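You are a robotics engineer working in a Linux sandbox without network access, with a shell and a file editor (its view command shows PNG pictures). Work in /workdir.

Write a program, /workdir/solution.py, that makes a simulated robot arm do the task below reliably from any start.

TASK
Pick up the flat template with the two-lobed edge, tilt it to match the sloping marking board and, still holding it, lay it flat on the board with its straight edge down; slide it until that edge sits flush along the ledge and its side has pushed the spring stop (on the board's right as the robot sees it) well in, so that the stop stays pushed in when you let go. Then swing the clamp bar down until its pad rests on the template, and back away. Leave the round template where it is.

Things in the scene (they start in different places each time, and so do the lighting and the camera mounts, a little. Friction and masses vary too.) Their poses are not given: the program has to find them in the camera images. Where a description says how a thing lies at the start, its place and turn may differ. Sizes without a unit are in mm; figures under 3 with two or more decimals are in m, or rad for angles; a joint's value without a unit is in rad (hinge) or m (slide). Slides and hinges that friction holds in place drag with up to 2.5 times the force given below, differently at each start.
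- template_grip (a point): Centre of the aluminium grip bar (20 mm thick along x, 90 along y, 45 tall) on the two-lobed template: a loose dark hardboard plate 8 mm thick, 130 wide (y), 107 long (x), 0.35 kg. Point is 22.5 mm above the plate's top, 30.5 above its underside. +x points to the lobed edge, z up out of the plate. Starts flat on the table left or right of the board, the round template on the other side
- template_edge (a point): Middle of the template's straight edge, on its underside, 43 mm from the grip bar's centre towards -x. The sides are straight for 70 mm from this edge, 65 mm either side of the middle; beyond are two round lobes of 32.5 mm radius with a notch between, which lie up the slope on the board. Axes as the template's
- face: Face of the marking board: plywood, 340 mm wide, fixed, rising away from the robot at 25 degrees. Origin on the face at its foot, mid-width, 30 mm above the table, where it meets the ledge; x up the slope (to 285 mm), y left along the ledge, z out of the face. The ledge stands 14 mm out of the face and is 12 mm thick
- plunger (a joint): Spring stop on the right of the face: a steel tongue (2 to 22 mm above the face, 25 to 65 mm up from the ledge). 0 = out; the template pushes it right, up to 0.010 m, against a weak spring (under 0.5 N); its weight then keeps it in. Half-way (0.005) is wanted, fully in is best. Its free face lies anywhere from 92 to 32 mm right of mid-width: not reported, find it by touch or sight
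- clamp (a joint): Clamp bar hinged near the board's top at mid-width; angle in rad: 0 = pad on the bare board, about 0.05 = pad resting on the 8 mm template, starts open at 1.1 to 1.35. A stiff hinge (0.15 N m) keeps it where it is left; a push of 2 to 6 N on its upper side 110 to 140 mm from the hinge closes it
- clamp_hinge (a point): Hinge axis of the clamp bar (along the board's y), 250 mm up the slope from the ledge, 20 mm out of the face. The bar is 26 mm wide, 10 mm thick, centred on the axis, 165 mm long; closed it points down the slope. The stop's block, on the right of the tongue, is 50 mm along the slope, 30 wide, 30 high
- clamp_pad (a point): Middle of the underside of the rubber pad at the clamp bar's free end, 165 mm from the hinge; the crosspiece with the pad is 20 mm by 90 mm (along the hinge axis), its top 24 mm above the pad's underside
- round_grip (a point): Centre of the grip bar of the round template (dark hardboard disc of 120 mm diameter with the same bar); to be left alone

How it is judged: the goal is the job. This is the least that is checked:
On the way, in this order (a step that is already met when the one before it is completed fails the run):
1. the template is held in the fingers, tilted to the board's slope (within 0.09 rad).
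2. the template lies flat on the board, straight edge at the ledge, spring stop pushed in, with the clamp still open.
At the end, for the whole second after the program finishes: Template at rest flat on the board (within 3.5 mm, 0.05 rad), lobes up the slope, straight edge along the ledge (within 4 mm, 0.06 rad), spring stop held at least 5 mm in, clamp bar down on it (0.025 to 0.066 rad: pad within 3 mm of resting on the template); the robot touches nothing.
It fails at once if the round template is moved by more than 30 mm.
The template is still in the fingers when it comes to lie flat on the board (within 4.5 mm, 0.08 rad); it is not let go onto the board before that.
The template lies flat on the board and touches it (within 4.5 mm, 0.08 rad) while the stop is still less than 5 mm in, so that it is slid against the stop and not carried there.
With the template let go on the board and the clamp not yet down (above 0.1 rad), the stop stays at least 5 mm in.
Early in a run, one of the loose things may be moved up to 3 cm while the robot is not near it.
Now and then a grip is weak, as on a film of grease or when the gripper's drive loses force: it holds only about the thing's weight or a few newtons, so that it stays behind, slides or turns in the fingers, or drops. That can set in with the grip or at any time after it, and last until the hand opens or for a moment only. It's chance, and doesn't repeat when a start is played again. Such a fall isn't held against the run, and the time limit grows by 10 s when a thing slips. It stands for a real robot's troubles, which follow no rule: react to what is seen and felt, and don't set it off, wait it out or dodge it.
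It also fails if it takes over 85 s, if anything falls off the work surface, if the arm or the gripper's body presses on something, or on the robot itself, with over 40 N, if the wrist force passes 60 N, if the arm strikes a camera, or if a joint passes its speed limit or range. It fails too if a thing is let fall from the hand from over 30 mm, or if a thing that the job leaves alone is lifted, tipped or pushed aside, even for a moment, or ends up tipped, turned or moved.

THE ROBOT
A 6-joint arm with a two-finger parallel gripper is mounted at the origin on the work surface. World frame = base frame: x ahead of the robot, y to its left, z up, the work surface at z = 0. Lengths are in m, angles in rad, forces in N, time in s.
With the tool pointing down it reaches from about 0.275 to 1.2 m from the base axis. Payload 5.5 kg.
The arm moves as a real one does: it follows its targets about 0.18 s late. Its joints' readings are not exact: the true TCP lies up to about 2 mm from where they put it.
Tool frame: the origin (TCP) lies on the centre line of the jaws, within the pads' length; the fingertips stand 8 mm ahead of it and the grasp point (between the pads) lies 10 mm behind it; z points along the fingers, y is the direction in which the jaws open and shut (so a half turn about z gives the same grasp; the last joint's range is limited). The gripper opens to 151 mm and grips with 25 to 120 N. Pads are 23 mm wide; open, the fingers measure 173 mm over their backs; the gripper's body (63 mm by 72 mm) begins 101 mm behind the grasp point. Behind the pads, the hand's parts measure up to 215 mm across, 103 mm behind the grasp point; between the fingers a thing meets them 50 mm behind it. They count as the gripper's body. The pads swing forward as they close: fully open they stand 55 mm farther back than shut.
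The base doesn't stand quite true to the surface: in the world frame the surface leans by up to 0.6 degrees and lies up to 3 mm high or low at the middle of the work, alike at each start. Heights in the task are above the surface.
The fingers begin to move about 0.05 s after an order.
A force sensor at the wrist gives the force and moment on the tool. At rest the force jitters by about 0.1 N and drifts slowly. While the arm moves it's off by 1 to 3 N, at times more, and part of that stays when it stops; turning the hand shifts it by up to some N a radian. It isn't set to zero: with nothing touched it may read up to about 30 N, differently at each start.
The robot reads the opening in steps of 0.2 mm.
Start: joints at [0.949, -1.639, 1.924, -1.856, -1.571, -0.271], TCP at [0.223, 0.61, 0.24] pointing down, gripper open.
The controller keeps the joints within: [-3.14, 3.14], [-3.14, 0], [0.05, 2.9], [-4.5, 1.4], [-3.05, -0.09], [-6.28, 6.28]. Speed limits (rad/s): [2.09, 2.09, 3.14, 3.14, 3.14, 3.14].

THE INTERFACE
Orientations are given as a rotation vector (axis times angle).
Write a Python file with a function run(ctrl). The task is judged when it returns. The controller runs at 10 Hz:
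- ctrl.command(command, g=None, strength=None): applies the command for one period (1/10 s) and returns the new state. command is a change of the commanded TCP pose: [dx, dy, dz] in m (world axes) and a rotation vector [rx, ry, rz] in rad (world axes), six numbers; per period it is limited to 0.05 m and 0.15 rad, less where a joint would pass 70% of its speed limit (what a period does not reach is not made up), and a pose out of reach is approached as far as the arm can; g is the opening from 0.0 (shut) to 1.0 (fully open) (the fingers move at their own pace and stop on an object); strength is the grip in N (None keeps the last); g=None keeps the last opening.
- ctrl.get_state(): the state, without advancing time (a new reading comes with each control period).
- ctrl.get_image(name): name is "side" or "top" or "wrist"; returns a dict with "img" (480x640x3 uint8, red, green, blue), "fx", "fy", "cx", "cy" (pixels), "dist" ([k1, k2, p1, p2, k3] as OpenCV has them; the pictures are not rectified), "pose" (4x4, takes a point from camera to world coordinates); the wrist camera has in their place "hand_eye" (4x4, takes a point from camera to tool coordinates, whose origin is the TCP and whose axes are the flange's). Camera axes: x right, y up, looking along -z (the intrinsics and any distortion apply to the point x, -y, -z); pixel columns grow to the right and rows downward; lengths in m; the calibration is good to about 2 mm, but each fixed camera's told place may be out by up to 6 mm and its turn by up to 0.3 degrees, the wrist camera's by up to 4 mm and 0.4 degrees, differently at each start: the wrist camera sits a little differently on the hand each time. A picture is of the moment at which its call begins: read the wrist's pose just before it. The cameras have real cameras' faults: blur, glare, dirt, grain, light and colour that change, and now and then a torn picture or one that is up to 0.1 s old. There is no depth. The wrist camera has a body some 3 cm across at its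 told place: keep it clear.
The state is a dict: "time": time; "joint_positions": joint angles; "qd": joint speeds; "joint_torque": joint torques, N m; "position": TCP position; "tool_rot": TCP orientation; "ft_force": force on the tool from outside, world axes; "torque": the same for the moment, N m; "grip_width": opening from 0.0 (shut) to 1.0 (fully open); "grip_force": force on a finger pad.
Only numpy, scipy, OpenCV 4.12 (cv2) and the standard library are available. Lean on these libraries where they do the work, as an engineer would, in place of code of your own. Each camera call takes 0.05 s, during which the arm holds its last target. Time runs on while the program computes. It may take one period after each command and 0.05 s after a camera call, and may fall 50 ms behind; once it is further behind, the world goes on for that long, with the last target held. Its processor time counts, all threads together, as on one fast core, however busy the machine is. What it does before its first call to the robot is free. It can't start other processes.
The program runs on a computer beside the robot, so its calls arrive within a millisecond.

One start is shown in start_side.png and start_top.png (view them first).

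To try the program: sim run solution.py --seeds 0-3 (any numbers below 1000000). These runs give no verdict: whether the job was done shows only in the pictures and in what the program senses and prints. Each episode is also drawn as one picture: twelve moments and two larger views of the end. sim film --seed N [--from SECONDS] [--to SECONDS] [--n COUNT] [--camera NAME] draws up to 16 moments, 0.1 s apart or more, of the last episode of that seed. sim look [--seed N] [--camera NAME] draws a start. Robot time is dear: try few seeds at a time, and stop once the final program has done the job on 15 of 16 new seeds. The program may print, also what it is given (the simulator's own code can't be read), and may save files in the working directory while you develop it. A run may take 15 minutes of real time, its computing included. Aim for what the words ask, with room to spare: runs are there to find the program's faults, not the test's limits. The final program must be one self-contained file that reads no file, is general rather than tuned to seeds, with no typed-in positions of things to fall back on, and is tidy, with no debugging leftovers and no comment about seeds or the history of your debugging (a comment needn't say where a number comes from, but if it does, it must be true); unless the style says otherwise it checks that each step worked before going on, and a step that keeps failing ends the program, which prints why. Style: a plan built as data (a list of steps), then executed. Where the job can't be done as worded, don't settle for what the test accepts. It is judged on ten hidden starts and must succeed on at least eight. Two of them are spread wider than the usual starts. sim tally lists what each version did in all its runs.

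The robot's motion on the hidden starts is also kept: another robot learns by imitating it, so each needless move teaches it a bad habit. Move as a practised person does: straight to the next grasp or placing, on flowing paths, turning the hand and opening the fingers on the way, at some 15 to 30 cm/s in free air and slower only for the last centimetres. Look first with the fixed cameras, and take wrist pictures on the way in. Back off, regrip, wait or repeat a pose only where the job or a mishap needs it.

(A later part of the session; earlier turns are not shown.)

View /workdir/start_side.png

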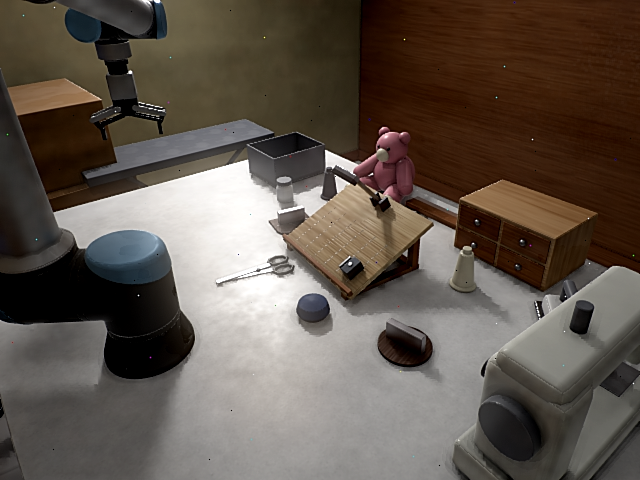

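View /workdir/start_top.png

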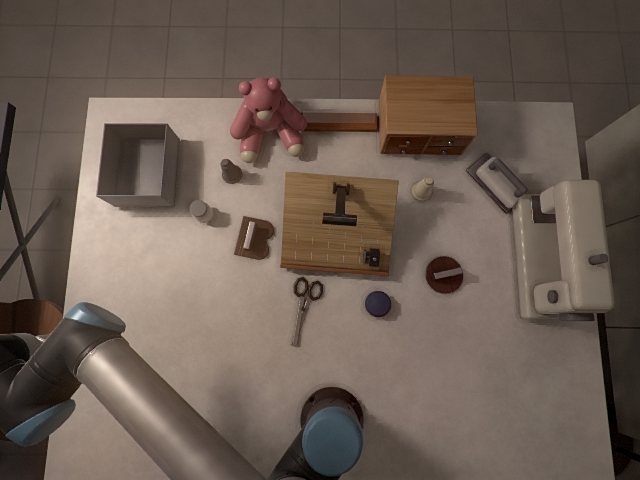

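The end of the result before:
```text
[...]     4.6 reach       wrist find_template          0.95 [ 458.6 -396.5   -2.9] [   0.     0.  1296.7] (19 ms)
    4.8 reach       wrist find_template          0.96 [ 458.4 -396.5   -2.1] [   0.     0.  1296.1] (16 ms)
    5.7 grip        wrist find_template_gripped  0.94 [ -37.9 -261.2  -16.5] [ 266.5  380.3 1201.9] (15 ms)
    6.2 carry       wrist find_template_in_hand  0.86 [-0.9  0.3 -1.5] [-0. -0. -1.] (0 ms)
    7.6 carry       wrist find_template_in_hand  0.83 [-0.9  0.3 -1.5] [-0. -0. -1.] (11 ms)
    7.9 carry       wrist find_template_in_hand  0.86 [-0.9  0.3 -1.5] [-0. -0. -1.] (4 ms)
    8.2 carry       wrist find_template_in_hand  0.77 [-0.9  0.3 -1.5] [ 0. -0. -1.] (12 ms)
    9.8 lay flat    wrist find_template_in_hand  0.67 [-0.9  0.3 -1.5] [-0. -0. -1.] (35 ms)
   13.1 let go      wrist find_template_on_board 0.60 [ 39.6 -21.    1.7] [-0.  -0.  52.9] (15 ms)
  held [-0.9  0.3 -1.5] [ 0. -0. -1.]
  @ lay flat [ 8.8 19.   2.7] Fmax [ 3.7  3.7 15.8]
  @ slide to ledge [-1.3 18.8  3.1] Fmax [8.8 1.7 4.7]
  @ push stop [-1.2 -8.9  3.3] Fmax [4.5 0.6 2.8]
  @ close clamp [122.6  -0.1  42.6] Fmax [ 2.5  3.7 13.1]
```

```bash
cd /workdir; python3 dev/an.py 11 -v -a | awk '$1>9.6 && $1<11.2' | grep cmd; python3 dev/show.py 14 8 9 10 11
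```

View /workdir/pics/m0.png

```text
  9.7 grip           cmd [0. 0. 0.] pos [41.3 48.1 29.9] F [-2.3  0.1 -2.6] w 49.7 gf 0
  9.8 grip           cmd [0. 0. 0.] pos [41.3 48.1 27.3] F [-2.2 -0.1 -2.1] w 33.8 gf 0
  9.9 grip           cmd [0. 0. 0.] pos [43.9 48.  27.4] F [ 6.4  0.8 10.8] w 18.4 gf 48
 10.1 carry          cmd [ 2.4 -1.1  1.1] pos [44.2 48.  27.4] F [-9.2  1.8 46.5] w 18.4 gf 62
 10.2 carry          cmd [0.8 3.7 1.4] pos [44.3 48.1 27.6] F [-7.3  0.7 25.3] w 18.4 gf 59
 10.3 carry          cmd [0. 0. 0.] pos [44.4 48.9 27.8] F [-1.4 -1.9 -1.8] w 18.1 gf 60
 10.4 carry          cmd [0. 0. 0.] pos [44.2 50.1 28. ] F [-1.9 -0.4 -6.3] w 18.1 gf 60
 10.5 carry          cmd [0. 0. 0.] pos [44.3 50.5 28.1] F [-2.  -0.4 -6.1] w 18.1 gf 60
 10.6 carry          cmd [ 1.7 -1.5  0.6] pos [44.4 50.5 28.2] F [-2.8  0.3 -6.2] w 18.1 gf 60
 10.7 carry          cmd [ 3.2 -2.8  1.2] pos [45.3 49.6 28.6] F [-4.5  0.2 -6.1] w 18.1 gf 60
 10.9 carry          cmd [ 3.1 -2.8  1.2] pos [47.9 47.3 29.5] F [-4.6  0.1 -5.8] w 18.1 gf 60
 11.0 carry          cmd [ 1.9 -1.6  0.7] pos [50.  45.4 30.3] F [-3.7  0.  -5.7] w 18.1 gf 60
 11.1 lay flat       cmd [-0.   0.  -0.3] pos [52.2 43.6 31.1] F [-3.9 -0.2 -5.4] w 18.1 gf 60
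```

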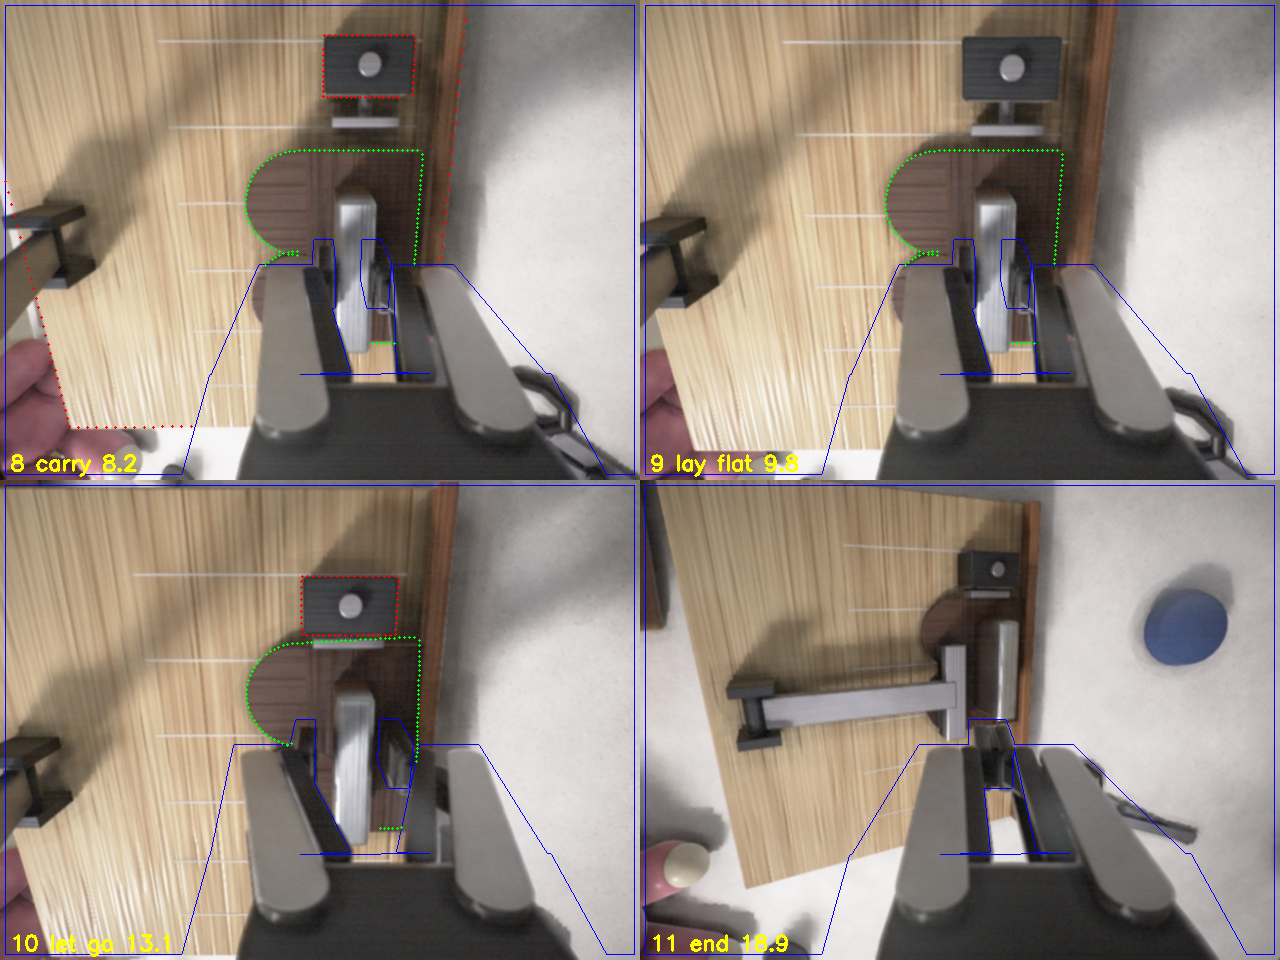

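```bash
cd /workdir; PYTHONPATH=dev python3 - <<'E'
from ed import *
between("def find_template_on_board","def find_fallen",'''def find_template_on_board(view, guess, may_have_turned=False):
    """The template just let go on the board, where ledge and stop blur part of its outline."""
    def place(x, y, yaw=0):
        return guess @ level(x, y, yaw)
    found = best_of(view.fit(PLATE, HARDBOARD_NEAR, place, (0, y, 0) if may_have_turned else (0, y), (9, 5, 3))
                    for y in np.arange(0, 41, 8) * MM).pose
    return Match(view.score(PLATE, found, HARDBOARD_NEAR, slack=2), found)


''')
rep("find_template_on_board(view, self.template @ pose(self.depth_error * Z))","find_template_on_board(view, self.template @ pose(self.depth_error * Z), may_have_turned=True)")
rep("""        require(abs(T[0, 3] - EDGE_TO_BAR) < 3.5 * MM and abs(yaw_of(T)) < 0.045,
                "the template is not along the ledge", Lost)""","""        require(T[0, 3] - EDGE_TO_BAR < 3 * MM, "the template is not at the ledge", Lost)""")
rep("""        firm = arm.move_fingers(0,""","""        arm.opening_wanted = 0
        arm.wait(1)
        arm.nudge(1.2 * MM * self.template[:3, 2])      # give way to the pads as they swing forward
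        firm = arm.move_fingers(0,""")
rep("""            return [Waypoint(self.landing(), 0.05)]         # it is on the board already""","""            eased = pose(5 * MM * self.board[:3, 2]) @ here         # it is on the board already
            return [Waypoint(eased, 0.05, 3 * MM), Waypoint(self.landing(), 0.05)]""")
rep("TOUCH_FACE = Touch(2, 0.003, 2.5)","TOUCH_FACE = Touch(2, 0.0026, 2.3)")
rep("""require(norm(arm.force - arm.free_force) < 6, "the hand still touches something")""","""require(self.on_board(arm.tool)[2, 3] > 0.12, "the hand has not come clear")""")
between("def base_angle","# ------------",'''def wrist_centre(c):
    """About where the arm's wrist is for the tool coordinates c."""
    lean_x, lean_y = c[..., 3], c[..., 4]
    up = np.stack([np.sin(lean_y), -np.sin(lean_x), np.cos(np.hypot(lean_x, lean_y))], axis=-1)
    return c[..., :3] + WRIST_TO_TCP * up


def base_angle(c):
    """About where the arm's first joint stands for the tool coordinates c."""
    x, y, _ = wrist_centre(c).T
    return np.arctan2(y, x) - np.arcsin(np.minimum(SHOULDER_OFFSET / np.hypot(x, y), 1))


''')
rep("""                         abs(swing) / BASE_RATE,""","""                         norm(np.diff(wrist_centre(points), axis=0), axis=1) / WRIST_SPEED,
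                         abs(swing) / BASE_RATE,""")
rep("TURN_RATE, BASE_RATE, LAST_JOINT_RATE = 1.3, 1.2, 1.9\n","TURN_RATE, BASE_RATE, LAST_JOINT_RATE = 1.3, 1.15, 1.8     # below what the controller would cut short\nWRIST_SPEED = 0.42\n")
save()
s=open('dev/geo.py').read()
s=s.replace("res={}",'''DH=[(0,.1807,np.pi/2),(-.6127,0,0),(-.57155,0,0),(0,.17415,np.pi/2),(0,.11985,-np.pi/2),(0,.391,0)]
def fk(q):
    T=level(0,0,np.pi); ax=[]
    for t,(a_,d,al) in zip(q,DH): ax.append((T[:3,2],T[:3,3])); T=T@level(0,0,t,d)@pose((a_,0,0),(al,0,0))
    return T,np.array([np.r_[np.cross(z,T[:3,3]-p),z] for z,p in ax]).T
Q0=np.array([.949,-1.6387,1.9242,-1.8563,-1.5708,-.271]); OFF=inv(fk(Q0)[0])@pose((.2234,.6104,.24),(-2.575,-1.7997,0)); print(OFF.round(3))
def ik(T,q):
    T=T@inv(OFF)
    for _ in range(3):
        F,J=fk(q); q=q+np.linalg.solve(J,np.r_[T[:3,3]-F[:3,3],rotvec_of(T@inv(F))])
    return q
res={}''')
s=s.replace("    for name,way in","    q=Q0\n    for name,way in").replace("a.coords=c\n        w=way()","a.coords=c; q=ik(from_coords(c),q)\n        w=way()")
s=s.replace("            ang=j.clamp\n","""            ang=j.clamp; q2=ik(T,q); sp=abs(q2-q)/.1/[2.09,2.09,3.14,3.14,3.14,3.14]; q=q2
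            for k in range(6): note('speed %s j%d'%(name,k+1),-sp[k],(info,round(left,2)))
            note('range',np.minimum(q-[-3.14,-3.14,.05,-4.5,-3.05,-6.28],[3.14,0,2.9,1.4,-.09,6.28]-q).min(),(info,q.round(2)))
""").replace("range(250)","range(150)")
open('dev/geo.py','w').write(s)
E
python3 dev/geo.py | grep -vE "hand-|templ-"
```

```text
[[ 0.  1. -0.  0.]
 [-1.  0. -0.  0.]
 [-0.  0.  1.  0.]
 [ 0.  0.  0.  1.]]
carry -time                  -3.900 [ 0.55 -0.08 -0.24  0.13  0.42  2.65  1.15]
carry -|q6|                  -5.917 [ 0.43 -0.12  0.15 -0.13  0.43 -0.98  1.18]
carry wrist r                0.239 [ 0.39  0.06  0.13 -0.13 -0.31  0.94  1.31]
clamp -time                  -3.900 [ 0.5  -0.08 -0.23  0.12  0.39  0.04  1.3 ]
clamp -|q6|                  -5.930 [ 0.43 -0.12  0.15 -0.13  0.43 -0.98  1.18]
clamp wrist r                0.233 [ 0.39  0.06  0.13 -0.13 -0.31  0.94  1.31]
range                        0.123 (array([ 0.39,  0.1 , -0.06, -0.03,  0.37, -3.09,  1.24]), array([-0.44, -2.37,  2.78, -2.39, -1.41, -5.06]))
reach -time                  -5.500 [ 0.51 -0.14 -0.05  0.12 -0.4   2.56  1.22]
reach -|q6|                  -5.270 [ 0.45 -0.01 -0.14 -0.05 -0.43 -0.66  1.16]
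reach wrist r                0.259 [ 0.48 -0.11 -0.21 -0.1  -0.43  0.84  1.14]
speed carry j1               -0.546 (array([ 0.39,  0.07,  0.11, -0.11,  0.36, -0.56,  1.25]), np.float64(0.1))
speed carry j2               -0.371 (array([ 0.41, -0.07,  0.04,  0.02, -0.3 , -0.5 ,  1.3 ]), np.float64(0.12))
speed carry j3               -0.228 (array([ 0.53,  0.14, -0.12,  0.12,  0.39,  0.6 ,  1.21]), np.float64(0.39))
speed carry j4               -0.312 (array([ 0.39,  0.06,  0.13, -0.13, -0.31,  0.94,  1.31]), np.float64(0.06))
speed carry j5               -0.183 (array([ 0.44, -0.15, -0.13,  0.05,  0.26, -0.14,  1.32]), np.float64(0.1))
speed carry j6               -0.575 (array([ 0.45, -0.03,  0.02, -0.13, -0.39,  2.23,  1.2 ]), np.float64(0.13))
speed clamp j1               -0.539 (array([ 0.42, -0.07,  0.04, -0.01, -0.39,  0.75,  1.1 ]), np.float64(0.34))
speed clamp j2               -0.494 (array([ 0.39,  0.07,  0.11, -0.11,  0.36, -0.56,  1.25]), np.float64(0.37))
speed clamp j3               -0.265 (array([ 0.56,  0.16,  0.09, -0.02,  0.28,  1.48,  1.27]), np.float64(0.25))
speed clamp j4               -0.331 (array([ 0.39,  0.06,  0.13, -0.13, -0.31,  0.94,  1.31]), np.float64(0.63))
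speed clamp j5               -0.237 (array([ 0.43, -0.12,  0.15, -0.13,  0.43, -0.98,  1.18]), np.float64(0.35))
speed clamp j6               -0.328 (array([ 0.43, -0.12,  0.15, -0.13,  0.43, -0.98,  1.18]), np.float64(0.37))
speed reach j1               -0.560 (array([ 0.48, -0.11, -0.21, -0.1 , -0.43,  0.84,  1.14]), np.float64(0.7))
speed reach j2               -0.252 (array([ 0.48, -0.11, -0.21, -0.1 , -0.43,  0.84,  1.14]), np.float64(0.33))
speed reach j3               -0.146 (array([ 0.45, -0.04,  0.2 , -0.11,  0.41,  2.  ,  1.26]), np.float64(0.12))
speed reach j4               -0.210 (array([ 0.39,  0.06,  0.13, -0.13, -0.31,  0.94,  1.31]), np.float64(0.1))
speed reach j5               -0.000 (array([ 0.53,  0.04,  0.23,  0.03, -0.28, -0.36,  1.24]), np.float64(0.81))
speed reach j6               -0.573 (array([ 0.45, -0.01, -0.14, -0.05, -0.43, -0.66,  1.16]), np.float64(0.67))
```

```bash
cd /workdir; sed -n 1,420p solution.py
```

```bash
cd /workdir; sed -n '421,$p' solution.py; awk 'length>120' solution.py
```

```text
"""Lay the two-lobed template on the marking board, seat it against ledge and stop, and clamp it.

The job is the list PLAN at the end of the file. Things are found by matching their known
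outlines to edges in the pictures; the last millimetres of every contact are found by touch.
Poses are 4x4 matrices. The template's frame lies on its underside, below the grip bar's centre.
"""
from collections import Counter, namedtuple
from itertools import product

import cv2
import numpy as np
from numpy.linalg import inv, norm

cv2.setNumThreads(1)

MM = 1e-3
PERIOD = 0.1
X, Y, Z = np.eye(3)

# The things
SLOPE = np.radians(25)
FOOT_HEIGHT = 30 * MM
EDGE_TO_BAR = 43 * MM
HALF_WIDTH = 65 * MM
STOP_TRAVEL = 10 * MM
SEATED_GAP = 8.5 * MM            # from the stop's block to the template's side, stop fully in
STOP_END_STIFFNESS = 3.8 / MM   # N/m with which the stop yields beyond its travel
CLAMP_RESTING = 0.05
PUSH_RADIUS = 125 * MM          # from the hinge to where the fingertips push the clamp bar
PAD_GAP = 5.5 * MM              # left to be closed by touch

# The robot
FULL_OPENING = 151 * MM
OPEN = 56 * MM
FIRM_GRIP, LIGHT_GRIP = 60, 25
GRASP_HEIGHT = 26 * MM          # of the TCP above the template's underside
FINGERTIP = 8 * MM
TIP_HALF_THICKNESS = 8 * MM
WRIST_TO_TCP = 0.39
SHOULDER_OFFSET = 0.174
STIFFNESS = np.array([6, 14, 60]) / MM      # of hand and template along the board's axes, N/m

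# Motion
FAST, NEAR, SLIDE = 0.28, 0.10, 0.03
ACCELERATION = 0.6
TURN_RATE, BASE_RATE, LAST_JOINT_RATE = 1.3, 1.15, 1.8     # below what the controller would cut short
WRIST_SPEED = 0.42
TURN_RADIUS = 0.15              # path length that one radian of turn counts as
BUMP_FORCE = 18
TRIES = 4

# A contact found by touch: moving against this axis of the board at the speed `creep` until
# pushed back with `force`, and meanwhile pressing along the other axes with `keep`.
Touch = namedtuple("Touch", "axis creep force keep", defaults=((0, 0, 0),))
TOUCH_FACE = Touch(2, 0.0026, 2.3)
PRESS_FLAT = Touch(2, 0.002, 11)
TOUCH_LEDGE = Touch(0, 0.012, 4, keep=(0, 0, 4))
TOUCH_STOP = Touch(1, 0.012, 7.5, keep=(2.5, 0, 4))
TOUCH_PAD = Touch(2, 0.005, 6)


class Failed(Exception):
    """A step did not have the effect it should have."""


class Lost(Failed):
    """The template has to be found and gripped anew."""


def require(condition, complaint, failure=Failed):
    if not condition:
        raise failure(complaint)


# ---------------------------------------------------------------- geometry

def pose(xyz=(0, 0, 0), rotvec=(0, 0, 0)):
    T = np.eye(4)
    T[:3, :3] = cv2.Rodrigues(np.array(rotvec, float))[0]
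    T[:3, 3] = xyz
    return T


def level(x, y, yaw, z=0):
    return pose((x, y, z), (0, 0, yaw))


def rotvec_of(T):
    return cv2.Rodrigues(T[:3, :3])[0].ravel()


def yaw_of(T):
    return np.arctan2(T[1, 0], T[0, 0])


def flattened(T):
    return level(T[0, 3], T[1, 3], yaw_of(T))


def apply(T, points):
    return np.asarray(points) @ T[:3, :3].T + T[:3, 3]


def board_at(x, y, yaw):
    return level(x, y, yaw, FOOT_HEIGHT) @ pose(rotvec=-SLOPE * Y)


def clamp_at(board, angle):
    """The frame of the clamp bar, which runs from the hinge along -x."""
    return board @ pose((250 * MM, 0, 20 * MM), angle * Y)


POINT_DOWN = pose(rotvec=np.pi * X)
# Jaws across the bar, with the wrist camera on the template's right, where it will see the stop.
GRASP = level(0, 0, -np.pi / 2, GRASP_HEIGHT) @ POINT_DOWN


def to_coords(T, near_yaw):
    """A tool pose as (x, y, z, lean about x, lean about y, yaw), which can be interpolated."""
    axis = np.cross(Z, -T[:3, 2])
    lean = axis * np.arctan2(norm(axis), -T[2, 2]) / max(norm(axis), 1e-9)
    yaw = yaw_of(pose(rotvec=-lean) @ T)
    return np.r_[T[:3, 3], lean[:2], near_yaw + (yaw - near_yaw + np.pi) % (2 * np.pi) - np.pi]


def from_coords(c):
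    return pose(c[:3], (c[3], c[4], 0)) @ level(0, 0, c[5]) @ POINT_DOWN


def wrist_centre(c):
    """About where the arm's wrist is for the tool coordinates c."""
    lean_x, lean_y = c[..., 3], c[..., 4]
    up = np.stack([np.sin(lean_y), -np.sin(lean_x), np.cos(np.hypot(lean_x, lean_y))], axis=-1)
    return c[..., :3] + WRIST_TO_TCP * up


def base_angle(c):
    """About where the arm's first joint stands for the tool coordinates c."""
    x, y, _ = wrist_centre(c).T
    return np.arctan2(y, x) - np.arcsin(np.minimum(SHOULDER_OFFSET / np.hypot(x, y), 1))


# ---------------------------------------------------------------- outlines

class Prism:
    """An upright solid over a counter-clockwise polygon (mm), with points along its outline."""

    def __init__(self, corners, low, high, spacing, closed=True):
        corners = np.array([*corners, corners[0]] if closed else corners) * MM
        sides = np.diff(corners, axis=0)
        along = np.r_[0, np.cumsum(norm(sides, axis=1))]
        at = np.arange(spacing * MM / 2, along[-1], spacing * MM)
        side = np.searchsorted(along, at) - 1
        self.tangent = sides[side] / norm(sides[side], axis=1, keepdims=True)
        self.normal = self.tangent @ [[0, -1], [1, 0]]
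        self.xy = corners[side] + self.tangent * (at - along[side])[:, None]
        self.low, self.high = low * MM, high * MM

    def silhouette(self, eye):
        facing = np.sum((eye[:2] - self.xy) * self.normal, axis=1) > 0
        return np.c_[self.xy, np.where(facing, self.low, self.high)]

    def hidden(self, points, eye):
        return np.zeros(len(points), bool)


class Plate(Prism):
    """The template's plate, part of whose outline lies behind the grip bar's top."""

    def hidden(self, points, eye):
        crossing = points + (eye - points) * (53 * MM - points[:, 2:]) / (eye[2] - points[:, 2:])
        return np.all(abs(crossing[:, :2]) < (11 * MM, 46 * MM), axis=1)


def rectangle(x0, x1, y0, y1):
    return [(x0, y0), (x1, y0), (x1, y1), (x0, y1)]


LOBE = np.array([(31.5 + 32.5 * np.sin(a), -32.5 * np.cos(a)) for a in np.linspace(0, np.pi, 25)])
PLATE = Plate([(-43, -65), *(LOBE - (0, 32.5)), *(LOBE[1:] + (0, 32.5)), (-43, 65)], 0, 8, 3)
BLOCK = Prism(rectangle(20, 70, -30, 0), 0, 30, 3)
CROSSPIECE = Prism(rectangle(-175, -155, -45, 45), -20, 4, 4)
FACE = Prism(rectangle(-12, 285, -170, 170), -12, 0, 8)
NEAR_RIM = Prism([(285, 170), (-12, 170), (-12, -170), (285, -170)], -12, 0, 5, closed=False)
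for rim in (FACE, NEAR_RIM):
    rim.high = np.where(rim.xy[:, 0] < 0, 14 * MM, 0)       # the ledge stands out of the face


def hand_parts(opening):
    """Corners, in the tool frame, of convex parts that cover the hand as the wrist camera sees it."""
    half = opening / MM / 2
    pad = [(x, half + y, z) for x in (-13, 13) for y in (0, 11) for z in (-28, 9)]
    links = [(22, half + 8, -55), (22, half + 34, -55), (14, 7, -119), (20, 44, -130)]
    body = [(21, 44, -130), (21, -44, -130), (10, 44, -165), (10, -44, -165)]
    return [np.array(part) * (MM, side * MM, MM) for part in (pad, links, body) for side in (-1, 1)]


# Weights on log(red, green, blue) that make a thing stand out above its surroundings
WOOD = np.float32([2, 0, -2])
HARDBOARD = np.float32([0.6, -1, -0.6])
HARDBOARD_NEAR = np.float32([2, -4, 1.6])       # more by hue, as shadows mislead from close by
STEEL = np.float32([-1.5, -0.7, 1.2])

Match = namedtuple("Match", "score pose")


class View:
    """One picture, rectified, with the means to compare outlines with it."""

    def __init__(self, shot, tool=None, opening=0):
        K = np.array([[shot["fx"], 0, shot["cx"]], [0, shot["fy"], shot["cy"]], [0, 0, 1]])
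        camera = shot["pose"] if tool is None else tool @ shot["hand_eye"]
        self.tool = tool
        self.eye = camera[:3, 3]
        self.P = K @ inv(camera @ np.diag([1, -1, -1, 1]))[:3]
        image = cv2.undistort(shot["img"], K, np.asarray(shot["dist"], float)).astype(np.float32)
        self.log = cv2.log(cv2.GaussianBlur(image, (0, 0), 0.7) + 12)
        self.clear = np.zeros(image.shape[:2], np.uint8)
        self.clear[5:-5, 5:-5] = 1
        self.tolerance = 1.0 if tool is None else 1.5       # pixels
        if tool is not None:
            for part in hand_parts(opening):
                hull = cv2.convexHull(self.project(apply(tool, part)).astype(np.int32))
                cv2.fillConvexPoly(self.clear, hull, 0)

    def project(self, points):
        q = points @ self.P[:, :3].T + self.P[:, 3]
        return q[:, :2] / np.maximum(q[:, 2:], 1e-3)

    def outline(self, shape, T):
        """The outline's points in clear view: in the shape's frame, as pixels, and their normals."""
        eye = apply(inv(T), self.eye)
        points = shape.silhouette(eye)
        pixels = self.project(apply(T, points))
        along = self.project(apply(T, points + np.pad(shape.tangent, ((0, 0), (0, 1))) * MM)) - pixels
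        normals = along @ [[0, 1], [-1, 0]] / (norm(along, axis=1, keepdims=True) + 1e-9)
        column, row = np.clip(pixels, 0, np.array(self.clear.shape[::-1]) - 1).astype(int).T
        seen = (self.clear[row, column] > 0) & ~shape.hidden(points, eye)
        return points[seen], pixels[seen], normals[seen]

    def edges(self, pixels, normals, colour, reach):
        """Offset and strength of the likeliest edge within `reach` pixels along each normal."""
        if not len(pixels):
            return np.zeros(0), np.zeros(0)
        offsets = np.arange(-reach - 1, reach + 1.1, 0.5)
        profile = 0
        for aside in (-1, 0, 1):
            starts = pixels + aside * normals @ [[0, 1], [-1, 0]]
            lines = (starts[:, None] + offsets[:, None] * normals[:, None]).astype(np.float32)
            profile = profile + cv2.remap(self.log, lines, None, cv2.INTER_LINEAR,
                                          borderMode=cv2.BORDER_REPLICATE) @ colour / 3
        offsets, fall = offsets[2:-2], profile[:, :-4] - profile[:, 4:]
        best = (fall * np.exp(-0.5 * (offsets / reach) ** 2)).argmax(axis=1)[:, None]
        strength = np.take_along_axis(fall, best, axis=1)
        weight = np.maximum(fall - 0.6 * strength, 1e-9) * (abs(offsets - offsets[best]) <= 1.5)
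        return weight @ offsets / weight.sum(axis=1), strength[:, 0]

    def score(self, shape, T, colour, slack=1):
        """The share of the visible outline that lies on an edge, 0 to 1."""
        _, pixels, normals = self.outline(shape, T)
        tolerance = slack * self.tolerance
        offset, strength = self.edges(pixels, normals, colour, 3 * tolerance)
        hits = np.clip(strength / 0.1, 0, 1) / (1 + (offset / tolerance) ** 4)
        return hits.sum() / max(len(hits), 0.3 * len(shape.xy))

    def fit(self, shape, colour, place, start, reaches):
        """Refine the parameters of the pose place(*parameters) until the outline lies on edges."""
        x = np.array(start, float)
        for reach in reaches:
            points, pixels, normals = self.outline(shape, place(*x))
            offset, strength = self.edges(pixels, normals, colour, reach)
            found = strength > 0.05
            if found.sum() < 12:
                break
            moved = [self.project(apply(place(*(x + 1e-4 * e)), points)) for e in np.eye(len(x))]
            J = np.array([np.sum((m - pixels) * normals, axis=1)[found] / 1e-4 for m in moved]).T
            offset, change = offset[found], 0 * x
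            for scale in np.geomspace(reach, max(0.5, reach / 5), 5):      # reweighted against stray edges
                weight = 1 / np.sqrt(1 + ((J @ change - offset) / scale) ** 2)
                change = np.linalg.lstsq(J * weight[:, None], offset * weight, rcond=1e-3)[0]
            x += change
        return Match(self.score(shape, place(*x), colour), place(*x))

    def sweep(self, plane, extent, outlines, colour, cell, count):
        """The best few (x, y, outline index) for flat outlines anywhere in a part of a plane."""
        x0, x1, y0, y1 = extent
        H = self.P @ plane[:, [0, 1, 3]] @ [[cell, 0, x0], [0, cell, y0], [0, 0, 1]]
        size = int((x1 - x0) / cell), int((y1 - y0) / cell)
        flat, clear = (cv2.warpPerspective(layer, H, size, flags=cv2.INTER_LINEAR | cv2.WARP_INVERSE_MAP)
                       for layer in (self.log @ colour, self.clear))
        slope = np.dstack(np.gradient(cv2.GaussianBlur(flat, (0, 0), 0.8))[::-1])
        slope *= clear[..., None] / (norm(slope, axis=2, keepdims=True) + 0.06)
        radius = int(max(abs(xy).max() for xy, _ in outlines) / cell) + 2
        scores = []
        for xy, normals in outlines:
            kernel = np.zeros((2 * radius + 1, 2 * radius + 1, 2), np.float32)
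            column, row = (np.rint(xy / cell).astype(int) + radius).T
            np.add.at(kernel, (row, column), -normals / len(normals))
            scores.append(cv2.matchTemplate(slope, kernel, cv2.TM_CCORR))
        best, which = np.max(scores, axis=0), np.argmax(scores, axis=0)
        peaks = []
        for _ in range(count):
            column, row = cv2.minMaxLoc(best)[3]
            peaks.append((x0 + (column + radius) * cell, y0 + (row + radius) * cell, which[row, column]))
            cv2.circle(best, (column, row), int(15 * MM / cell), -1, -1)
        return peaks


# ---------------------------------------------------------------- finding things

WORKSPACE = (0.1, 1.1, -0.75, 0.75)
ALL_YAWS = np.linspace(-np.pi, np.pi, 48, endpoint=False)
CONVINCING = 0.7
PLAUSIBLE = 0.55


def best_of(matches):
    return max(matches, key=lambda match: match.score)


def find_board(view):
    """Search a fixed camera's picture for the board."""
    middle = np.array([140 * MM, 0, 0])
    ahead, _, height = apply(board_at(0, 0, 0), middle)
    yaws = np.arange(-0.6, 0.61, 0.04)
    outlines = []
    for yaw in yaws:
        T = board_at(np.mean(WORKSPACE[:2]) - ahead, 0, yaw)
        rays = apply(T, FACE.silhouette(apply(inv(T), view.eye))) - view.eye
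        flat = view.eye + rays * (height - view.eye[2]) / rays[:, 2:]
        outlines.append(((flat - apply(T, middle))[:, :2], FACE.normal @ level(0, 0, -yaw)[:2, :2]))
    starts = [(x - ahead * np.cos(yaws[k]), y - ahead * np.sin(yaws[k]), yaws[k])
              for x, y, k in view.sweep(pose(height * Z), WORKSPACE, outlines, WOOD, 6 * MM, 3)]
    return best_of(view.fit(FACE, WOOD, board_at, start, (5, 3, 2)) for start in starts)


def refine_board(view, board):
    """Correct the board's place on the table in a wrist picture."""
    return view.fit(NEAR_RIM, WOOD, board_at, (board[0, 3], board[1, 3], yaw_of(board)), (18, 10, 5, 3))


def find_block(view, board, sides):
    """The stop's block, tried at the given places along the ledge."""
    def place(x, y):
        return board @ pose((x, y, 0))
    slack, reaches = (1, (2, 2)) if view.tool is None else (2, (5, 3))
    start = max(sides, key=lambda y: view.score(BLOCK, place(0, y), STEEL, slack))
    found = view.fit(BLOCK, STEEL, place, (0, start), reaches).pose
    return Match(view.score(BLOCK, found, STEEL, slack), found)


def find_clamp(view, board, angles):
    """The score and angle at which the clamp's crosspiece fits the picture best."""
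    return max((view.score(CROSSPIECE, clamp_at(board, a), STEEL, slack=1.5), a) for a in angles)


def find_template(view, plane, extent, yaws=ALL_YAWS, colour=HARDBOARD, count=4):
    """Search a part of a plane for the template lying on it."""
    def place(*parameters):
        return plane @ level(*parameters)
    outlines = [(PLATE.xy @ R, PLATE.normal @ R) for R in (level(0, 0, -yaw)[:2, :2] for yaw in yaws)]
    peaks = view.sweep(plane @ pose(6 * MM * Z), extent, outlines, colour, 4 * MM, count)
    if view.tool is None:
        return best_of(view.fit(PLATE, colour, place, (x, y, yaws[k]), (3, 2, 2)) for x, y, k in peaks)
    # From close by the template's size also tells how far away it is.
    return best_of(view.fit(PLATE, colour, place, (x, y, yaws[k], 0), (9, 5, 3))
                   for x, y, k in peaks for colour in (HARDBOARD, HARDBOARD_NEAR))


def find_template_near(view, guess):
    return find_template(view, guess, (-0.13, 0.13, -0.13, 0.13), np.linspace(-0.36, 0.36, 7), count=2)


def find_template_gripped(view):
    """The template in the fingers that have just closed on it."""
    def place(*parameters):
        return view.tool @ inv(GRASP) @ level(*parameters)
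    match = best_of(view.fit(PLATE, colour, place, (x, 0, 0, 0), (5, 3, 2))
                    for x in (-3 * MM, 0, 3 * MM) for colour in (HARDBOARD, HARDBOARD_NEAR))
    return match if match.score > 0.65 else Match(0, place(0, 0, 0))


def find_template_on_board(view, guess, may_have_turned=False):
    """The template just let go on the board, where ledge and stop blur part of its outline."""
    def place(x, y, yaw=0):
        return guess @ level(x, y, yaw)
    found = best_of(view.fit(PLATE, HARDBOARD_NEAR, place, (0, y, 0) if may_have_turned else (0, y), (9, 5, 3))
                    for y in np.arange(0, 41, 8) * MM).pose
    return Match(view.score(PLATE, found, HARDBOARD_NEAR, slack=2), found)


def find_fallen_template(view, board):
    """The template anywhere on the table or the board, or lying askew on something."""
    (x, y, _), r = view.eye, 0.4
    extent = WORKSPACE if view.tool is None else (x - r, x + r, y - r, y + r)
    planes = {"table": np.eye(4), "board": board}
    matches = {"table": find_template(view, planes["table"], extent),
               "board": find_template(view, board, (-0.12, 0.3, -0.28, 0.28))}
    if view.tool is None:
        return best_of(matches.values())
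    match = best_of(view.fit(PLATE, colour, lambda *p: m.pose @ pose(p[:3], p[3:]), np.zeros(6), (14, 9, 5, 3))
                    for m in matches.values() for colour in (HARDBOARD, HARDBOARD_NEAR))
    for plane in planes.values():
        T = inv(plane) @ match.pose
        if abs(T[2, 3]) < 8 * MM and T[2, 2] > np.cos(0.09):
            return Match(match.score, plane @ flattened(T))
    return match


def find_template_in_hand(view, held, suspect):
    """The gripped template. Unless a slip is suspected, it takes clear evidence to believe in one."""
    def place(y, z, roll=0):
        return view.tool @ held @ pose((0, y, z + 35 * MM), roll * X) @ pose(-35 * MM * Z)

    def search(starts):
        starts = sorted(starts, key=lambda start: -view.score(PLATE, place(*start), HARDBOARD_NEAR, slack=3))
        return best_of(view.fit(PLATE, HARDBOARD_NEAR, place, start, (9, 5, 3)) for start in starts[:2])

    match = Match(view.score(PLATE, place(0, 0), HARDBOARD_NEAR), place(0, 0))
    if match.score > 0.85:
```

```text
        return match
    slides = list(product(np.array([0, -10, 10]) * MM, np.arange(0, -30, -7) * MM))
    slid = search(slides)
    risen = (inv(match.pose) @ slid.pose)[2, 3] > 1.5 * MM
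    if slid.score > (max(match.score, 0.45) if suspect else max(match.score + 0.1, 0.6)) and not risen:
        match = slid
    if max(match.score, slid.score) < CONVINCING:
        turned = search((y, z, roll) for y, z in slides[::2] for roll in (-0.4, -0.15, 0.15, 0.4))
        if turned.score > max(slid.score + 0.2, 0.75):
            match = turned
    return match


# ---------------------------------------------------------------- moving

Waypoint = namedtuple("Waypoint", "pose speed rounding", defaults=(FAST, 0))
PATH_METRIC = np.array([1, 1, 1, TURN_RADIUS, TURN_RADIUS, TURN_RADIUS])


def timed_path(corners, waypoints, end_speed):
    """Coordinates for each period along a polyline with rounded corners, and the length left."""
    legs = np.diff(corners, axis=0)
    lengths = norm(legs * PATH_METRIC, axis=1) + 1e-9
    u = np.linspace(0, 1, 40)[1:, None]
    points, limits, used = [corners[:1]], [], 0
    for i, waypoint in enumerate(waypoints):
        corner, here = corners[i + 1], points[-1][-1]
        following = min(i + 1, len(legs) - 1)
        cut = min(waypoint.rounding, lengths[i] - used)
        used = min(waypoint.rounding, 0.6 * lengths[following])
        enter = corner - legs[i] * cut / lengths[i]
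        leave = corner + legs[following] * used / lengths[following]
        points += [here + u * (enter - here), (1 - u) ** 2 * enter + 2 * u * (1 - u) * corner + u ** 2 * leave]
        limits += [waypoint.speed] * 2 * len(u)
    points = np.vstack(points)
    moving = norm(np.diff(points, axis=0) * PATH_METRIC, axis=1) > 1e-7
    points, limits = points[np.r_[True, moving]], np.array(limits)[moving]
    if len(points) < 3:
        return [(corners[-1], 0)]

    steps, swing = np.diff(points, axis=0), np.diff(base_angle(points))
    ds = norm(steps * PATH_METRIC, axis=1)
    least_time = np.max([norm(steps[:, :3], axis=1) / limits, norm(steps[:, 3:], axis=1) / TURN_RATE,
                         norm(np.diff(wrist_centre(points), axis=0), axis=1) / WRIST_SPEED,
                         abs(swing) / BASE_RATE, abs(swing - steps[:, 5]) / LAST_JOINT_RATE], axis=0)
    bend = norm(np.diff(steps * PATH_METRIC / ds[:, None], axis=0), axis=1) / ((ds[1:] + ds[:-1]) / 2)
    speed = np.r_[0, np.minimum((ds / least_time)[1:], np.sqrt(2 * ACCELERATION / (bend + 1e-9))), end_speed]
    s = np.r_[0, np.cumsum(ds)]
    gain = 2 * ACCELERATION * s
    speed = np.sqrt(np.maximum(0, np.minimum(
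        np.minimum.accumulate(speed ** 2 - gain) + gain,
        np.minimum.accumulate((speed ** 2 + gain)[::-1])[::-1] - gain)))
    t = np.r_[0, np.cumsum(2 * ds / (speed[1:] + speed[:-1]))]
    at = np.interp(np.linspace(0, t[-1], int(np.ceil(t[-1] / PERIOD)) + 1)[1:], t, s)
    return list(zip(np.array([np.interp(at, s, column) for column in points.T]).T, s[-1] - at))


class Arm:
    """The controller, with a record of the commanded pose."""

    def __init__(self, ctrl):
        self.ctrl = ctrl
        self.state = ctrl.get_state()
        self.coords = to_coords(self.tool, 0)
        self.goal = self.coords
        self.opening_wanted = None
        self.strength = FIRM_GRIP
        self.free_force = self.force        # what the wrist reads when nothing is touched
        self.zero = self.force              # what it read just before a contact

    @property
    def tool(self):
        return pose(self.state["position"], self.state["tool_rot"])

    @property
    def target(self):
        return from_coords(self.coords)

    @property
    def force(self):
        return np.array(self.state["ft_force"])

    @property
    def opening(self):
        return self.state["grip_width"] * FULL_OPENING

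    def look(self, camera):
        if camera == "wrist":
            return View(self.ctrl.get_image(camera), self.tool, self.opening)
        return View(self.ctrl.get_image(camera))

    def step(self, coords):
        turn = rotvec_of(from_coords(coords) @ inv(self.target))
        g = None if self.opening_wanted is None else self.opening_wanted / FULL_OPENING
        self.state = self.ctrl.command(np.r_[coords[:3] - self.coords[:3], turn], g, self.strength)
        self.coords = coords

    def nudge(self, offset):
        self.step(self.coords + np.r_[offset, 0, 0, 0])

    def wait(self, periods):
        for _ in range(periods):
            self.step(self.coords)

    def move_fingers(self, opening, done):
        """Set the opening and wait until done() holds; say whether it came to hold."""
        self.opening_wanted = opening
        for _ in range(10):
            self.wait(1)
            if done():
                return True
        return False

    def corners(self, waypoints):
        """The waypoints' coordinates, turning the short way unless the last joint would run out."""
        corners = [self.coords]
        for waypoint in waypoints:
            c = to_coords(waypoint.pose, corners[-1][5])
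            last_joint = (self.state["joint_positions"][5] + base_angle(c) - base_angle(self.coords)
                          - (c[5] - self.coords[5]))
            if abs(last_joint) > 6.05:
                c[5] += 2 * np.pi * np.sign(last_joint)
            corners.append(c)
        return np.array(corners)

    def retarget(self, T):
        """Bend the path now being followed so that it ends at T."""
        self.goal = to_coords(T, self.goal[5])

    def follow(self, waypoints, end_speed=0):
        """Move through the waypoints, yielding the path length left after every period."""
        corners = self.corners(waypoints)
        self.goal, shift = corners[-1], np.zeros(6)
        path = timed_path(corners, waypoints, end_speed)
        while path:
            coords, left = path[0]
            lacking = self.goal - corners[-1] - shift
            size = norm(lacking * PATH_METRIC) + 1e-9
            shift = shift + lacking * min(max(0.3, 2 / len(path)), 1, 10 * MM / size)
            if size < 3 * MM + 0.4 * left:      # a large correction is made before going further
                path.pop(0)
            heading = coords[:3] + shift[:3] - self.state["position"]
            heading /= norm(heading) + 1e-9
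            self.step(coords + shift)
            push = self.force - self.free_force
            if norm(push - heading * max(push @ heading, 0)) > BUMP_FORCE:
                self.give_way(-heading)
                raise Failed("the hand met something on its way")
            self.free_force = self.free_force + np.clip(0.3 * push, -0.5, 0.5)
            yield left

    def move(self, waypoints, end_speed=0):
        for _ in self.follow(waypoints, end_speed):
            pass

    def give_way(self, direction):
        self.step(to_coords(pose(3 * MM * direction) @ self.tool, self.coords[5]))
        self.wait(3)

    def feel(self, board, touch, expected, margin, tare=False):
        """Make the contact `touch`; say whether it came about.

        It is expected within `margin` of the distance `expected`, and the hand creeps there.
        With `tare`, forces count from what the wrist reads once the hand has slowed down.
        """
        R, axis, keep = board[:3, :3], touch.axis, np.array(touch.keep)
        gone = 0
        if tare:
            self.zero = self.force
        while gone < expected + 2 * margin + 2 * touch.creep * PERIOD:
            if tare and gone < 3.5 * touch.creep * PERIOD and norm(self.force - self.zero) < 5:
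                self.zero = self.force
            felt = (self.force - self.zero) @ R
            if felt[axis] > touch.force:
                # The target runs ahead of the hand: take it back until only a light pressure is left.
                lead = (self.state["position"] - self.coords[:3]) @ R[:, axis]
                self.nudge(R[:, axis] * max(lead - 2 / STIFFNESS[axis], 0))
                return True
            advance = np.clip(expected - margin - gone, touch.creep * PERIOD, SLIDE * PERIOD)
            self.nudge(R @ (0.3 * (keep > 0) * (felt - keep) / STIFFNESS - advance * np.eye(3)[axis]))
            gone += advance
        return False


# ---------------------------------------------------------------- the steps

class Job:
    """What is known of the scene, and the steps that change it."""

    def __init__(self, ctrl):
        self.arm = Arm(ctrl)
        self.home = self.arm.tool
        self.board = None           # pose of the board's face
        self.block = None           # y on the board of the left side of the stop's block
        self.doubt = 13 * MM        # how far ledge and stop may be from where they were seen
        self.clamp = None           # angle of the open clamp
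        self.template = None        # pose in which the template last lay
        self.held = None            # its pose in the tool frame, as the wrist camera sees it
        self.depth_error = 0        # by how much that camera misjudges the template's height
        self.slipped = False        # it has moved in the fingers since it was gripped
        self.aloft = False          # it has been lifted and not yet laid down

    # -- what is known

    def on_board(self, T):
        return inv(self.board) @ T

    def in_hand(self):
        return self.held @ pose(-self.depth_error * Z)

    def seat(self):
        """Where the template's frame belongs, in the board's frame."""
        return np.array([EDGE_TO_BAR, self.block + SEATED_GAP + HALF_WIDTH, 0])

    def off_seat(self):
        """How far the held template is commanded to be from its seat."""
        return self.on_board(self.arm.target @ self.in_hand())[:3, 3] - self.seat()

    def landing(self, height=0):
        """The tool pose that holds the template parallel to the face, clear of face, ledge and stop."""
        clear = self.doubt + 5 * MM
        gap = 4.5 * MM + 0.4 * self.doubt + 4 * MM * self.slipped
        return self.board @ pose(self.seat() + (clear, STOP_TRAVEL + clear, gap + height)) @ inv(self.in_hand())

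    def note_lying(self):
        self.aloft = False
        self.template = self.board @ flattened(self.on_board(self.arm.tool @ self.held))

    def gripping(self):
        return 14 * MM < self.arm.opening < 25 * MM

    def require_grip(self):
        require(self.gripping(), "the template is not in the fingers", Lost)

    def watch_grip(self, view):
        """Follow the template's place in the hand; return its change since the last look."""
        held = inv(view.tool) @ find_template_in_hand(view, self.held, self.slipped).pose
        change, self.held = inv(self.held) @ held, held
        self.slipped |= norm(change[:3, 3]) > 2 * MM
        return change

    def watch_board(self, view):
        """Correct the places of ledge and stop; say whether both were seen."""
        board = refine_board(view, self.board)
        if board.score < PLAUSIBLE or norm(self.on_board(board.pose)[:3, 3]) > 30 * MM:
            return False
        block = find_block(view, board.pose, self.block + np.arange(-21, 22, 3) * MM)
        if block.score < PLAUSIBLE:
            return False
        self.board = board.pose
        self.block = self.on_board(block.pose)[1, 3]
        return True

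    # -- ways

    def around_clamp(self, start, end):
        """A waypoint in front of the board if the straight way would pass close to the open clamp."""
        frame = flattened(self.board)
        a, b = apply(inv(frame), [start[:3, 3], end[:3, 3]])
        if a[1] * b[1] > 0 or min(abs(a[1]), abs(b[1])) < 0.1:
            return []
        share = a[1] / (a[1] - b[1])
        if a[0] + share * (b[0] - a[0]) < -0.05:
            return []
        c0, c1 = self.arm.corners([Waypoint(start), Waypoint(end)])[1:]
        via = c0 + share * (c1 - c0)
        via[:2] = apply(frame, (-0.07, 0, 0))[:2]
        return [Waypoint(from_coords(via), FAST, 0.18)]

    def way_to_grasp(self):
        here, grasp = self.arm.target, self.template @ GRASP
        offset = inv(self.template) @ here @ inv(GRASP)
        x, y, height = offset[:3, 3]
        if abs(x) < 10 * MM and abs(y) < 0.05 and height < 0.06 and norm(rotvec_of(offset)) < 0.15:
            return [Waypoint(grasp, NEAR)]          # the bar is still between the fingers
        near = np.hypot(x, y) < 0.08
        above = self.template @ pose((0.07 if near else 0.15 * self.template[2, 2] ** 4) * Z) @ GRASP
        rise = (0.06 - height) if near else (0.15 - here[2, 3])
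        path = [Waypoint(pose(rise * Z) @ here, FAST, 0.015)] if rise > 0 else []
        return [*path, *self.around_clamp(path[0].pose if path else here, above),
                Waypoint(above, FAST, 0.02 if near else 0.08),
                Waypoint(self.template @ pose(0.035 * Z) @ GRASP, 0.2), Waypoint(grasp, NEAR)]

    def way_to_board(self):
        here = self.arm.target
        template = here @ self.in_hand()
        x, y, z = self.off_seat()
        if abs(x) < 0.03 and -3 * MM < y < 0.08 and z < 0.01 and norm(rotvec_of(self.on_board(template))) < 0.15:
            eased = pose(5 * MM * self.board[:3, 2]) @ here         # it is on the board already
            return [Waypoint(eased, 0.05, 3 * MM), Waypoint(self.landing(), 0.05)]
        x, _, z = apply(inv(flattened(self.board)), template[:3, 3])
        board_beside = FOOT_HEIGHT + np.tan(SLOPE) * max(x + 0.08, 0)
        lift = max(board_beside + 0.05, 0.12, z + 0.05) - z
        path = [Waypoint(pose(lift * Z) @ here, FAST, lift - max(board_beside + 0.005 - z, 0.03)),
                Waypoint(self.landing(0.08), FAST, 0.04),
                Waypoint(self.landing(0.012), 0.15), Waypoint(self.landing(), 0.04)]
        if x > 0.05:            # from beside the clamp, curve round in front of it
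            via = self.arm.corners(path)[1:3].mean(axis=0)
            via[:3] -= 0.5 * (x - 0.05) * flattened(self.board)[:3, 0]
            path.insert(1, Waypoint(from_coords(via), FAST, 0.1))
        return path

    def fingertips_on_clamp(self, angle, gap=0):
        """The tool pose in which the shut fingertips are `gap` off the clamp bar's upper side."""
        bar = clamp_at(self.board, angle)
        T = flattened(self.board) @ pose(rotvec=0.25 * angle * Y) @ GRASP     # leaning away from the bar
        corner = TIP_HALF_THICKNESS * T[:3, 1] * np.tanh(5 * T[:3, 1] @ bar[:3, 2])
        T[:3, 3] = apply(bar, (-PUSH_RADIUS, 0, 5 * MM + gap)) + corner - FINGERTIP * T[:3, 2]
        return T

    def way_over_clamp(self):
        clear = pose(0.06 * self.board[:3, 2]) @ self.arm.target
        tip = apply(clamp_at(self.board, self.clamp), (-175 * MM, 0, 5 * MM))
        risen, over = clear.copy(), self.fingertips_on_clamp(self.clamp, 0.03)
        risen[2, 3] = over[2, 3] = tip[2] + 0.04
        swing = [Waypoint(self.fingertips_on_clamp(angle), 0.15, 0.008)
                 for angle in np.linspace(self.clamp, CLAMP_RESTING + 0.15, 10)]
        return [Waypoint(clear, FAST, 0.02), Waypoint(risen, FAST, 0.05), Waypoint(over, FAST, 0.04), *swing,
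                Waypoint(self.fingertips_on_clamp(CLAMP_RESTING, PAD_GAP), 0.05)]

    # -- steps of the job

    def survey(self):
        top = self.arm.look("top")
        board = find_board(top)
        if board.score < CONVINCING:
            top = self.arm.look("top")
            board = best_of([board, find_board(top)])
        require(board.score > PLAUSIBLE, "the board is not to be seen")
        self.board = board.pose
        block = find_block(top, self.board, np.arange(-120, -36, 2) * MM)
        self.block = self.on_board(block.pose)[1, 3]
        score, self.clamp = find_clamp(top, self.board, np.arange(1.0, 1.46, 0.01))
        require(min(block.score, score) > 0.35, "the stop or the clamp is not to be seen")
        template = find_template(top, np.eye(4), WORKSPACE)
        if template.score < CONVINCING:
            template = best_of([template, find_template(top, np.eye(4), WORKSPACE, colour=WOOD),
                                find_template(self.arm.look("side"), np.eye(4), WORKSPACE)])
        require(template.score > PLAUSIBLE, "the two-lobed template is not to be seen")
        self.template = template.pose

    def reach(self):
        arm = self.arm
        arm.opening_wanted = OPEN
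        path = self.way_to_grasp()
        looks, seen = [0.17, 0.10, 0.06] if len(path) > 1 else [], False
        for left in arm.follow(path):
            if looks and left < looks[0]:
                looks.pop(0)
                match = find_template_near(arm.look("wrist"), self.template)
                if match.score > CONVINCING:
                    self.template = self.template @ flattened(inv(self.template) @ match.pose)
                    arm.retarget(self.template @ GRASP)
                    seen = True
                require(seen or looks, "the template is not where it was seen", Lost)

    def grip(self):
        arm = self.arm
        arm.opening_wanted = 0
        arm.wait(1)
        arm.nudge(1.2 * MM * self.template[:3, 2])      # give way to the pads as they swing forward
        firm = arm.move_fingers(0, lambda: arm.state["grip_force"] > FIRM_GRIP / 2)
        self.require_grip()
        require(firm, "the fingers do not grip firmly", Lost)
        view = arm.look("wrist")
        self.held = inv(view.tool) @ find_template_gripped(view).pose
        self.depth_error = (GRASP @ self.held)[2, 3]
        self.slipped = False

    def carry(self):
        arm = self.arm
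        lift_checked, self.aloft = self.aloft, True
        start = arm.tool[2, 3]
        looks = [0.065, 0.03, 0.008]
        for left in arm.follow(self.way_to_board(), end_speed=TOUCH_FACE.creep):
            self.require_grip()
            if arm.state["grip_force"] < 0.7 * FIRM_GRIP:
                self.slipped = True
                require(lift_checked, "the grip gives way as the template is lifted", Lost)
                arm.retarget(self.landing())
            if not lift_checked and arm.tool[2, 3] > start + 15 * MM:
                lift_checked = True
                slip = self.watch_grip(arm.look("wrist"))
                require(norm(slip[:3, 3]) < 4 * MM, "the template slips as it is lifted", Lost)
            elif looks and left < looks[0]:
                looks = [mark for mark in looks if mark < left]
                view = arm.look("wrist")
                self.watch_grip(view)
                if self.watch_board(view):
                    self.doubt = 4 * MM
                arm.retarget(self.landing())

    def lay_flat(self):
        arm, gap = self.arm, self.off_seat()[2]
        if self.slipped:        # it may hang askew, and will right itself on the face if held lightly
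            arm.strength = LIGHT_GRIP
        touched = arm.feel(self.board, TOUCH_FACE, gap, max(gap, 5 * MM), tare=True)
        if touched and self.slipped:
            arm.wait(1)
            touched = arm.feel(self.board, PRESS_FLAT, 0, 4 * MM)
        arm.strength = FIRM_GRIP
        self.require_grip()
        self.watch_grip(arm.look("wrist"))
        require(self.on_board(arm.tool @ self.held)[2, 2] > np.cos(0.06), "the template has turned in the fingers")
        self.note_lying()
        require(touched, "the template gives way in the fingers", Lost)

    def slide_to_ledge(self):
        touched = self.arm.feel(self.board, TOUCH_LEDGE, self.off_seat()[0], self.doubt)
        self.note_lying()
        self.require_grip()
        require(touched, "the template did not meet the ledge", Lost)

    def push_stop(self):
        arm, left = self.arm, self.board[:3, 1]
        stopped = arm.feel(self.board, TOUCH_STOP, self.off_seat()[1] + 1.5 * MM, self.doubt)
        self.note_lying()
        require(stopped, "the template gives way in the fingers", Lost)
        # Left under load, the end of the stop's travel would fling the template back on release.
        load = max((arm.force - arm.zero) @ left, TOUCH_STOP.force) - 2
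        arm.nudge(left * min(load / STOP_END_STIFFNESS - MM, 2 * MM))
        arm.wait(2)

    def let_go(self):
        arm = self.arm
        self.note_lying()
        require(arm.move_fingers(46 * MM, lambda: arm.opening > 32 * MM), "the fingers do not open")
        view = arm.look("wrist")
        face = self.board @ pose(self.on_board(view.tool @ self.held)[2, 3] * Z)    # as high as it seems
        template = find_template_on_board(view, face @ self.on_board(self.template))
        block = find_block(view, face, self.block + np.arange(-9, 10, 3) * MM)
        if template.score < 0.65 or block.score < PLAUSIBLE:
            require(self.off_seat()[1] < self.doubt, "the template stopped short of its seat", Lost)
            return
        self.template = self.board @ flattened(self.on_board(template.pose))
        T = inv(block.pose) @ template.pose
        require(T[0, 3] - EDGE_TO_BAR < 3 * MM, "the template is not at the ledge", Lost)
        require(T[1, 3] - HALF_WIDTH - SEATED_GAP < 3 * MM, "the stop is not pushed in", Lost)

    def close_clamp(self):
        arm = self.arm
        for _ in arm.follow(self.way_over_clamp(), end_speed=TOUCH_PAD.creep):
            if self.on_board(arm.tool)[2, 3] > GRASP_HEIGHT + 0.035:
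                arm.opening_wanted = 0
        require(arm.feel(self.board, TOUCH_PAD, PAD_GAP, PAD_GAP, tare=True), "the clamp did not come to rest")

    def back_away(self):
        arm = self.arm
        arm.move([Waypoint(pose(0.12 * self.board[:3, 2]) @ arm.target)])
        arm.wait(2)
        require(self.on_board(arm.tool)[2, 3] > 0.12, "the hand has not come clear")

    # -- steps after a mishap

    def put_down(self):
        """Open the hand, first lowering the template to where it lay if it is still held."""
        arm = self.arm
        arm.wait(2)
        if self.aloft and self.gripping():
            self.watch_grip(arm.look("wrist"))
            if (inv(self.template) @ arm.tool @ self.in_hand())[2, 3] > 10 * MM:
                arm.strength = LIGHT_GRIP
                for _ in arm.follow([Waypoint(self.template @ pose(6 * MM * Z) @ inv(self.in_hand()), 0.05)]):
                    if not self.gripping():
                        break
                arm.wait(1)
        self.aloft, arm.strength = False, FIRM_GRIP
        require(arm.move_fingers(OPEN, lambda: arm.opening > OPEN - 3 * MM), "the fingers do not open")

    def find_again(self):
        view = self.arm.look("wrist")
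        if abs(self.on_board(self.template)[2, 3]) < MM:
            match = find_template_on_board(view, self.template @ pose(self.depth_error * Z), may_have_turned=True)
        else:
            match = find_template_near(view, self.template)
        moved = inv(self.template) @ match.pose
        if match.score > CONVINCING and abs(moved[2, 3]) < 6 * MM:
            self.template = self.template @ flattened(moved)
            return
        match = find_fallen_template(view, self.board)
        if match.score < 0.8:
            match = best_of([match, find_fallen_template(self.arm.look("top"), self.board)])
        require(match.score > CONVINCING, "the template is not to be seen the right way up")
        self.template = match.pose

    def clear_view(self):
        """Draw the hand up and back, so that the cameras see more of what was under it."""
        c = self.arm.coords.copy()
        risen = from_coords(np.r_[c[:2], max(c[2], 0.16), c[3:]])
        side = 1 if self.on_board(risen)[1, 3] > 0 else -1
        out = np.r_[apply(flattened(self.board), (-0.05, side * 0.3, 0.25)), 0, 0, c[5]]
        if norm(out[:3] - c[:3]) < 0.05:
            out[:3] = self.home[:3, 3] * (1, side, 1)
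        self.arm.move([Waypoint(risen, FAST, 0.03), Waypoint(from_coords(out))])
        self.arm.wait(2)


# ---------------------------------------------------------------- the plan

# A step that fails is followed by its `repair` steps, and the plan goes on from `resume`
# (from the step itself if none is named). Whenever the template is lost, REGAIN comes instead.
Step = namedtuple("Step", "name action repair resume", defaults=((), None))

REGAIN = [
    Step("put down", Job.put_down),
    Step("find the template again", Job.find_again, [Step("clear the view", Job.clear_view)]),
]
PLAN = [
    Step("survey", Job.survey),
    Step("reach", Job.reach, REGAIN),
    Step("grip", Job.grip),
    Step("carry", Job.carry),
    Step("lay flat", Job.lay_flat, resume="carry"),
    Step("slide to ledge", Job.slide_to_ledge),
    Step("push stop", Job.push_stop),
    Step("let go", Job.let_go),
    Step("close clamp", Job.close_clamp),
    Step("back away", Job.back_away),
]


def plan_from(name):
    return PLAN[[step.name for step in PLAN].index(name):]


def run(ctrl):
    job, to_do, failures = Job(ctrl), list(PLAN), Counter()
    while to_do:
        step = to_do[0]
        try:
            step.action(job)
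            to_do.pop(0)
        except Failed as why:
            failures[step.name] += 1
            if failures[step.name] >= TRIES:
                print(f"Giving up: '{step.name}' failed {TRIES} times, last because {why}.")
                return
            print(f"'{step.name}' failed: {why}.")
            if isinstance(why, Lost):
                to_do = REGAIN + plan_from("reach")
            else:
                to_do = [*step.repair, *(plan_from(step.resume) if step.resume else to_do)]
    print("Done: the template is seated and clamped.")
```

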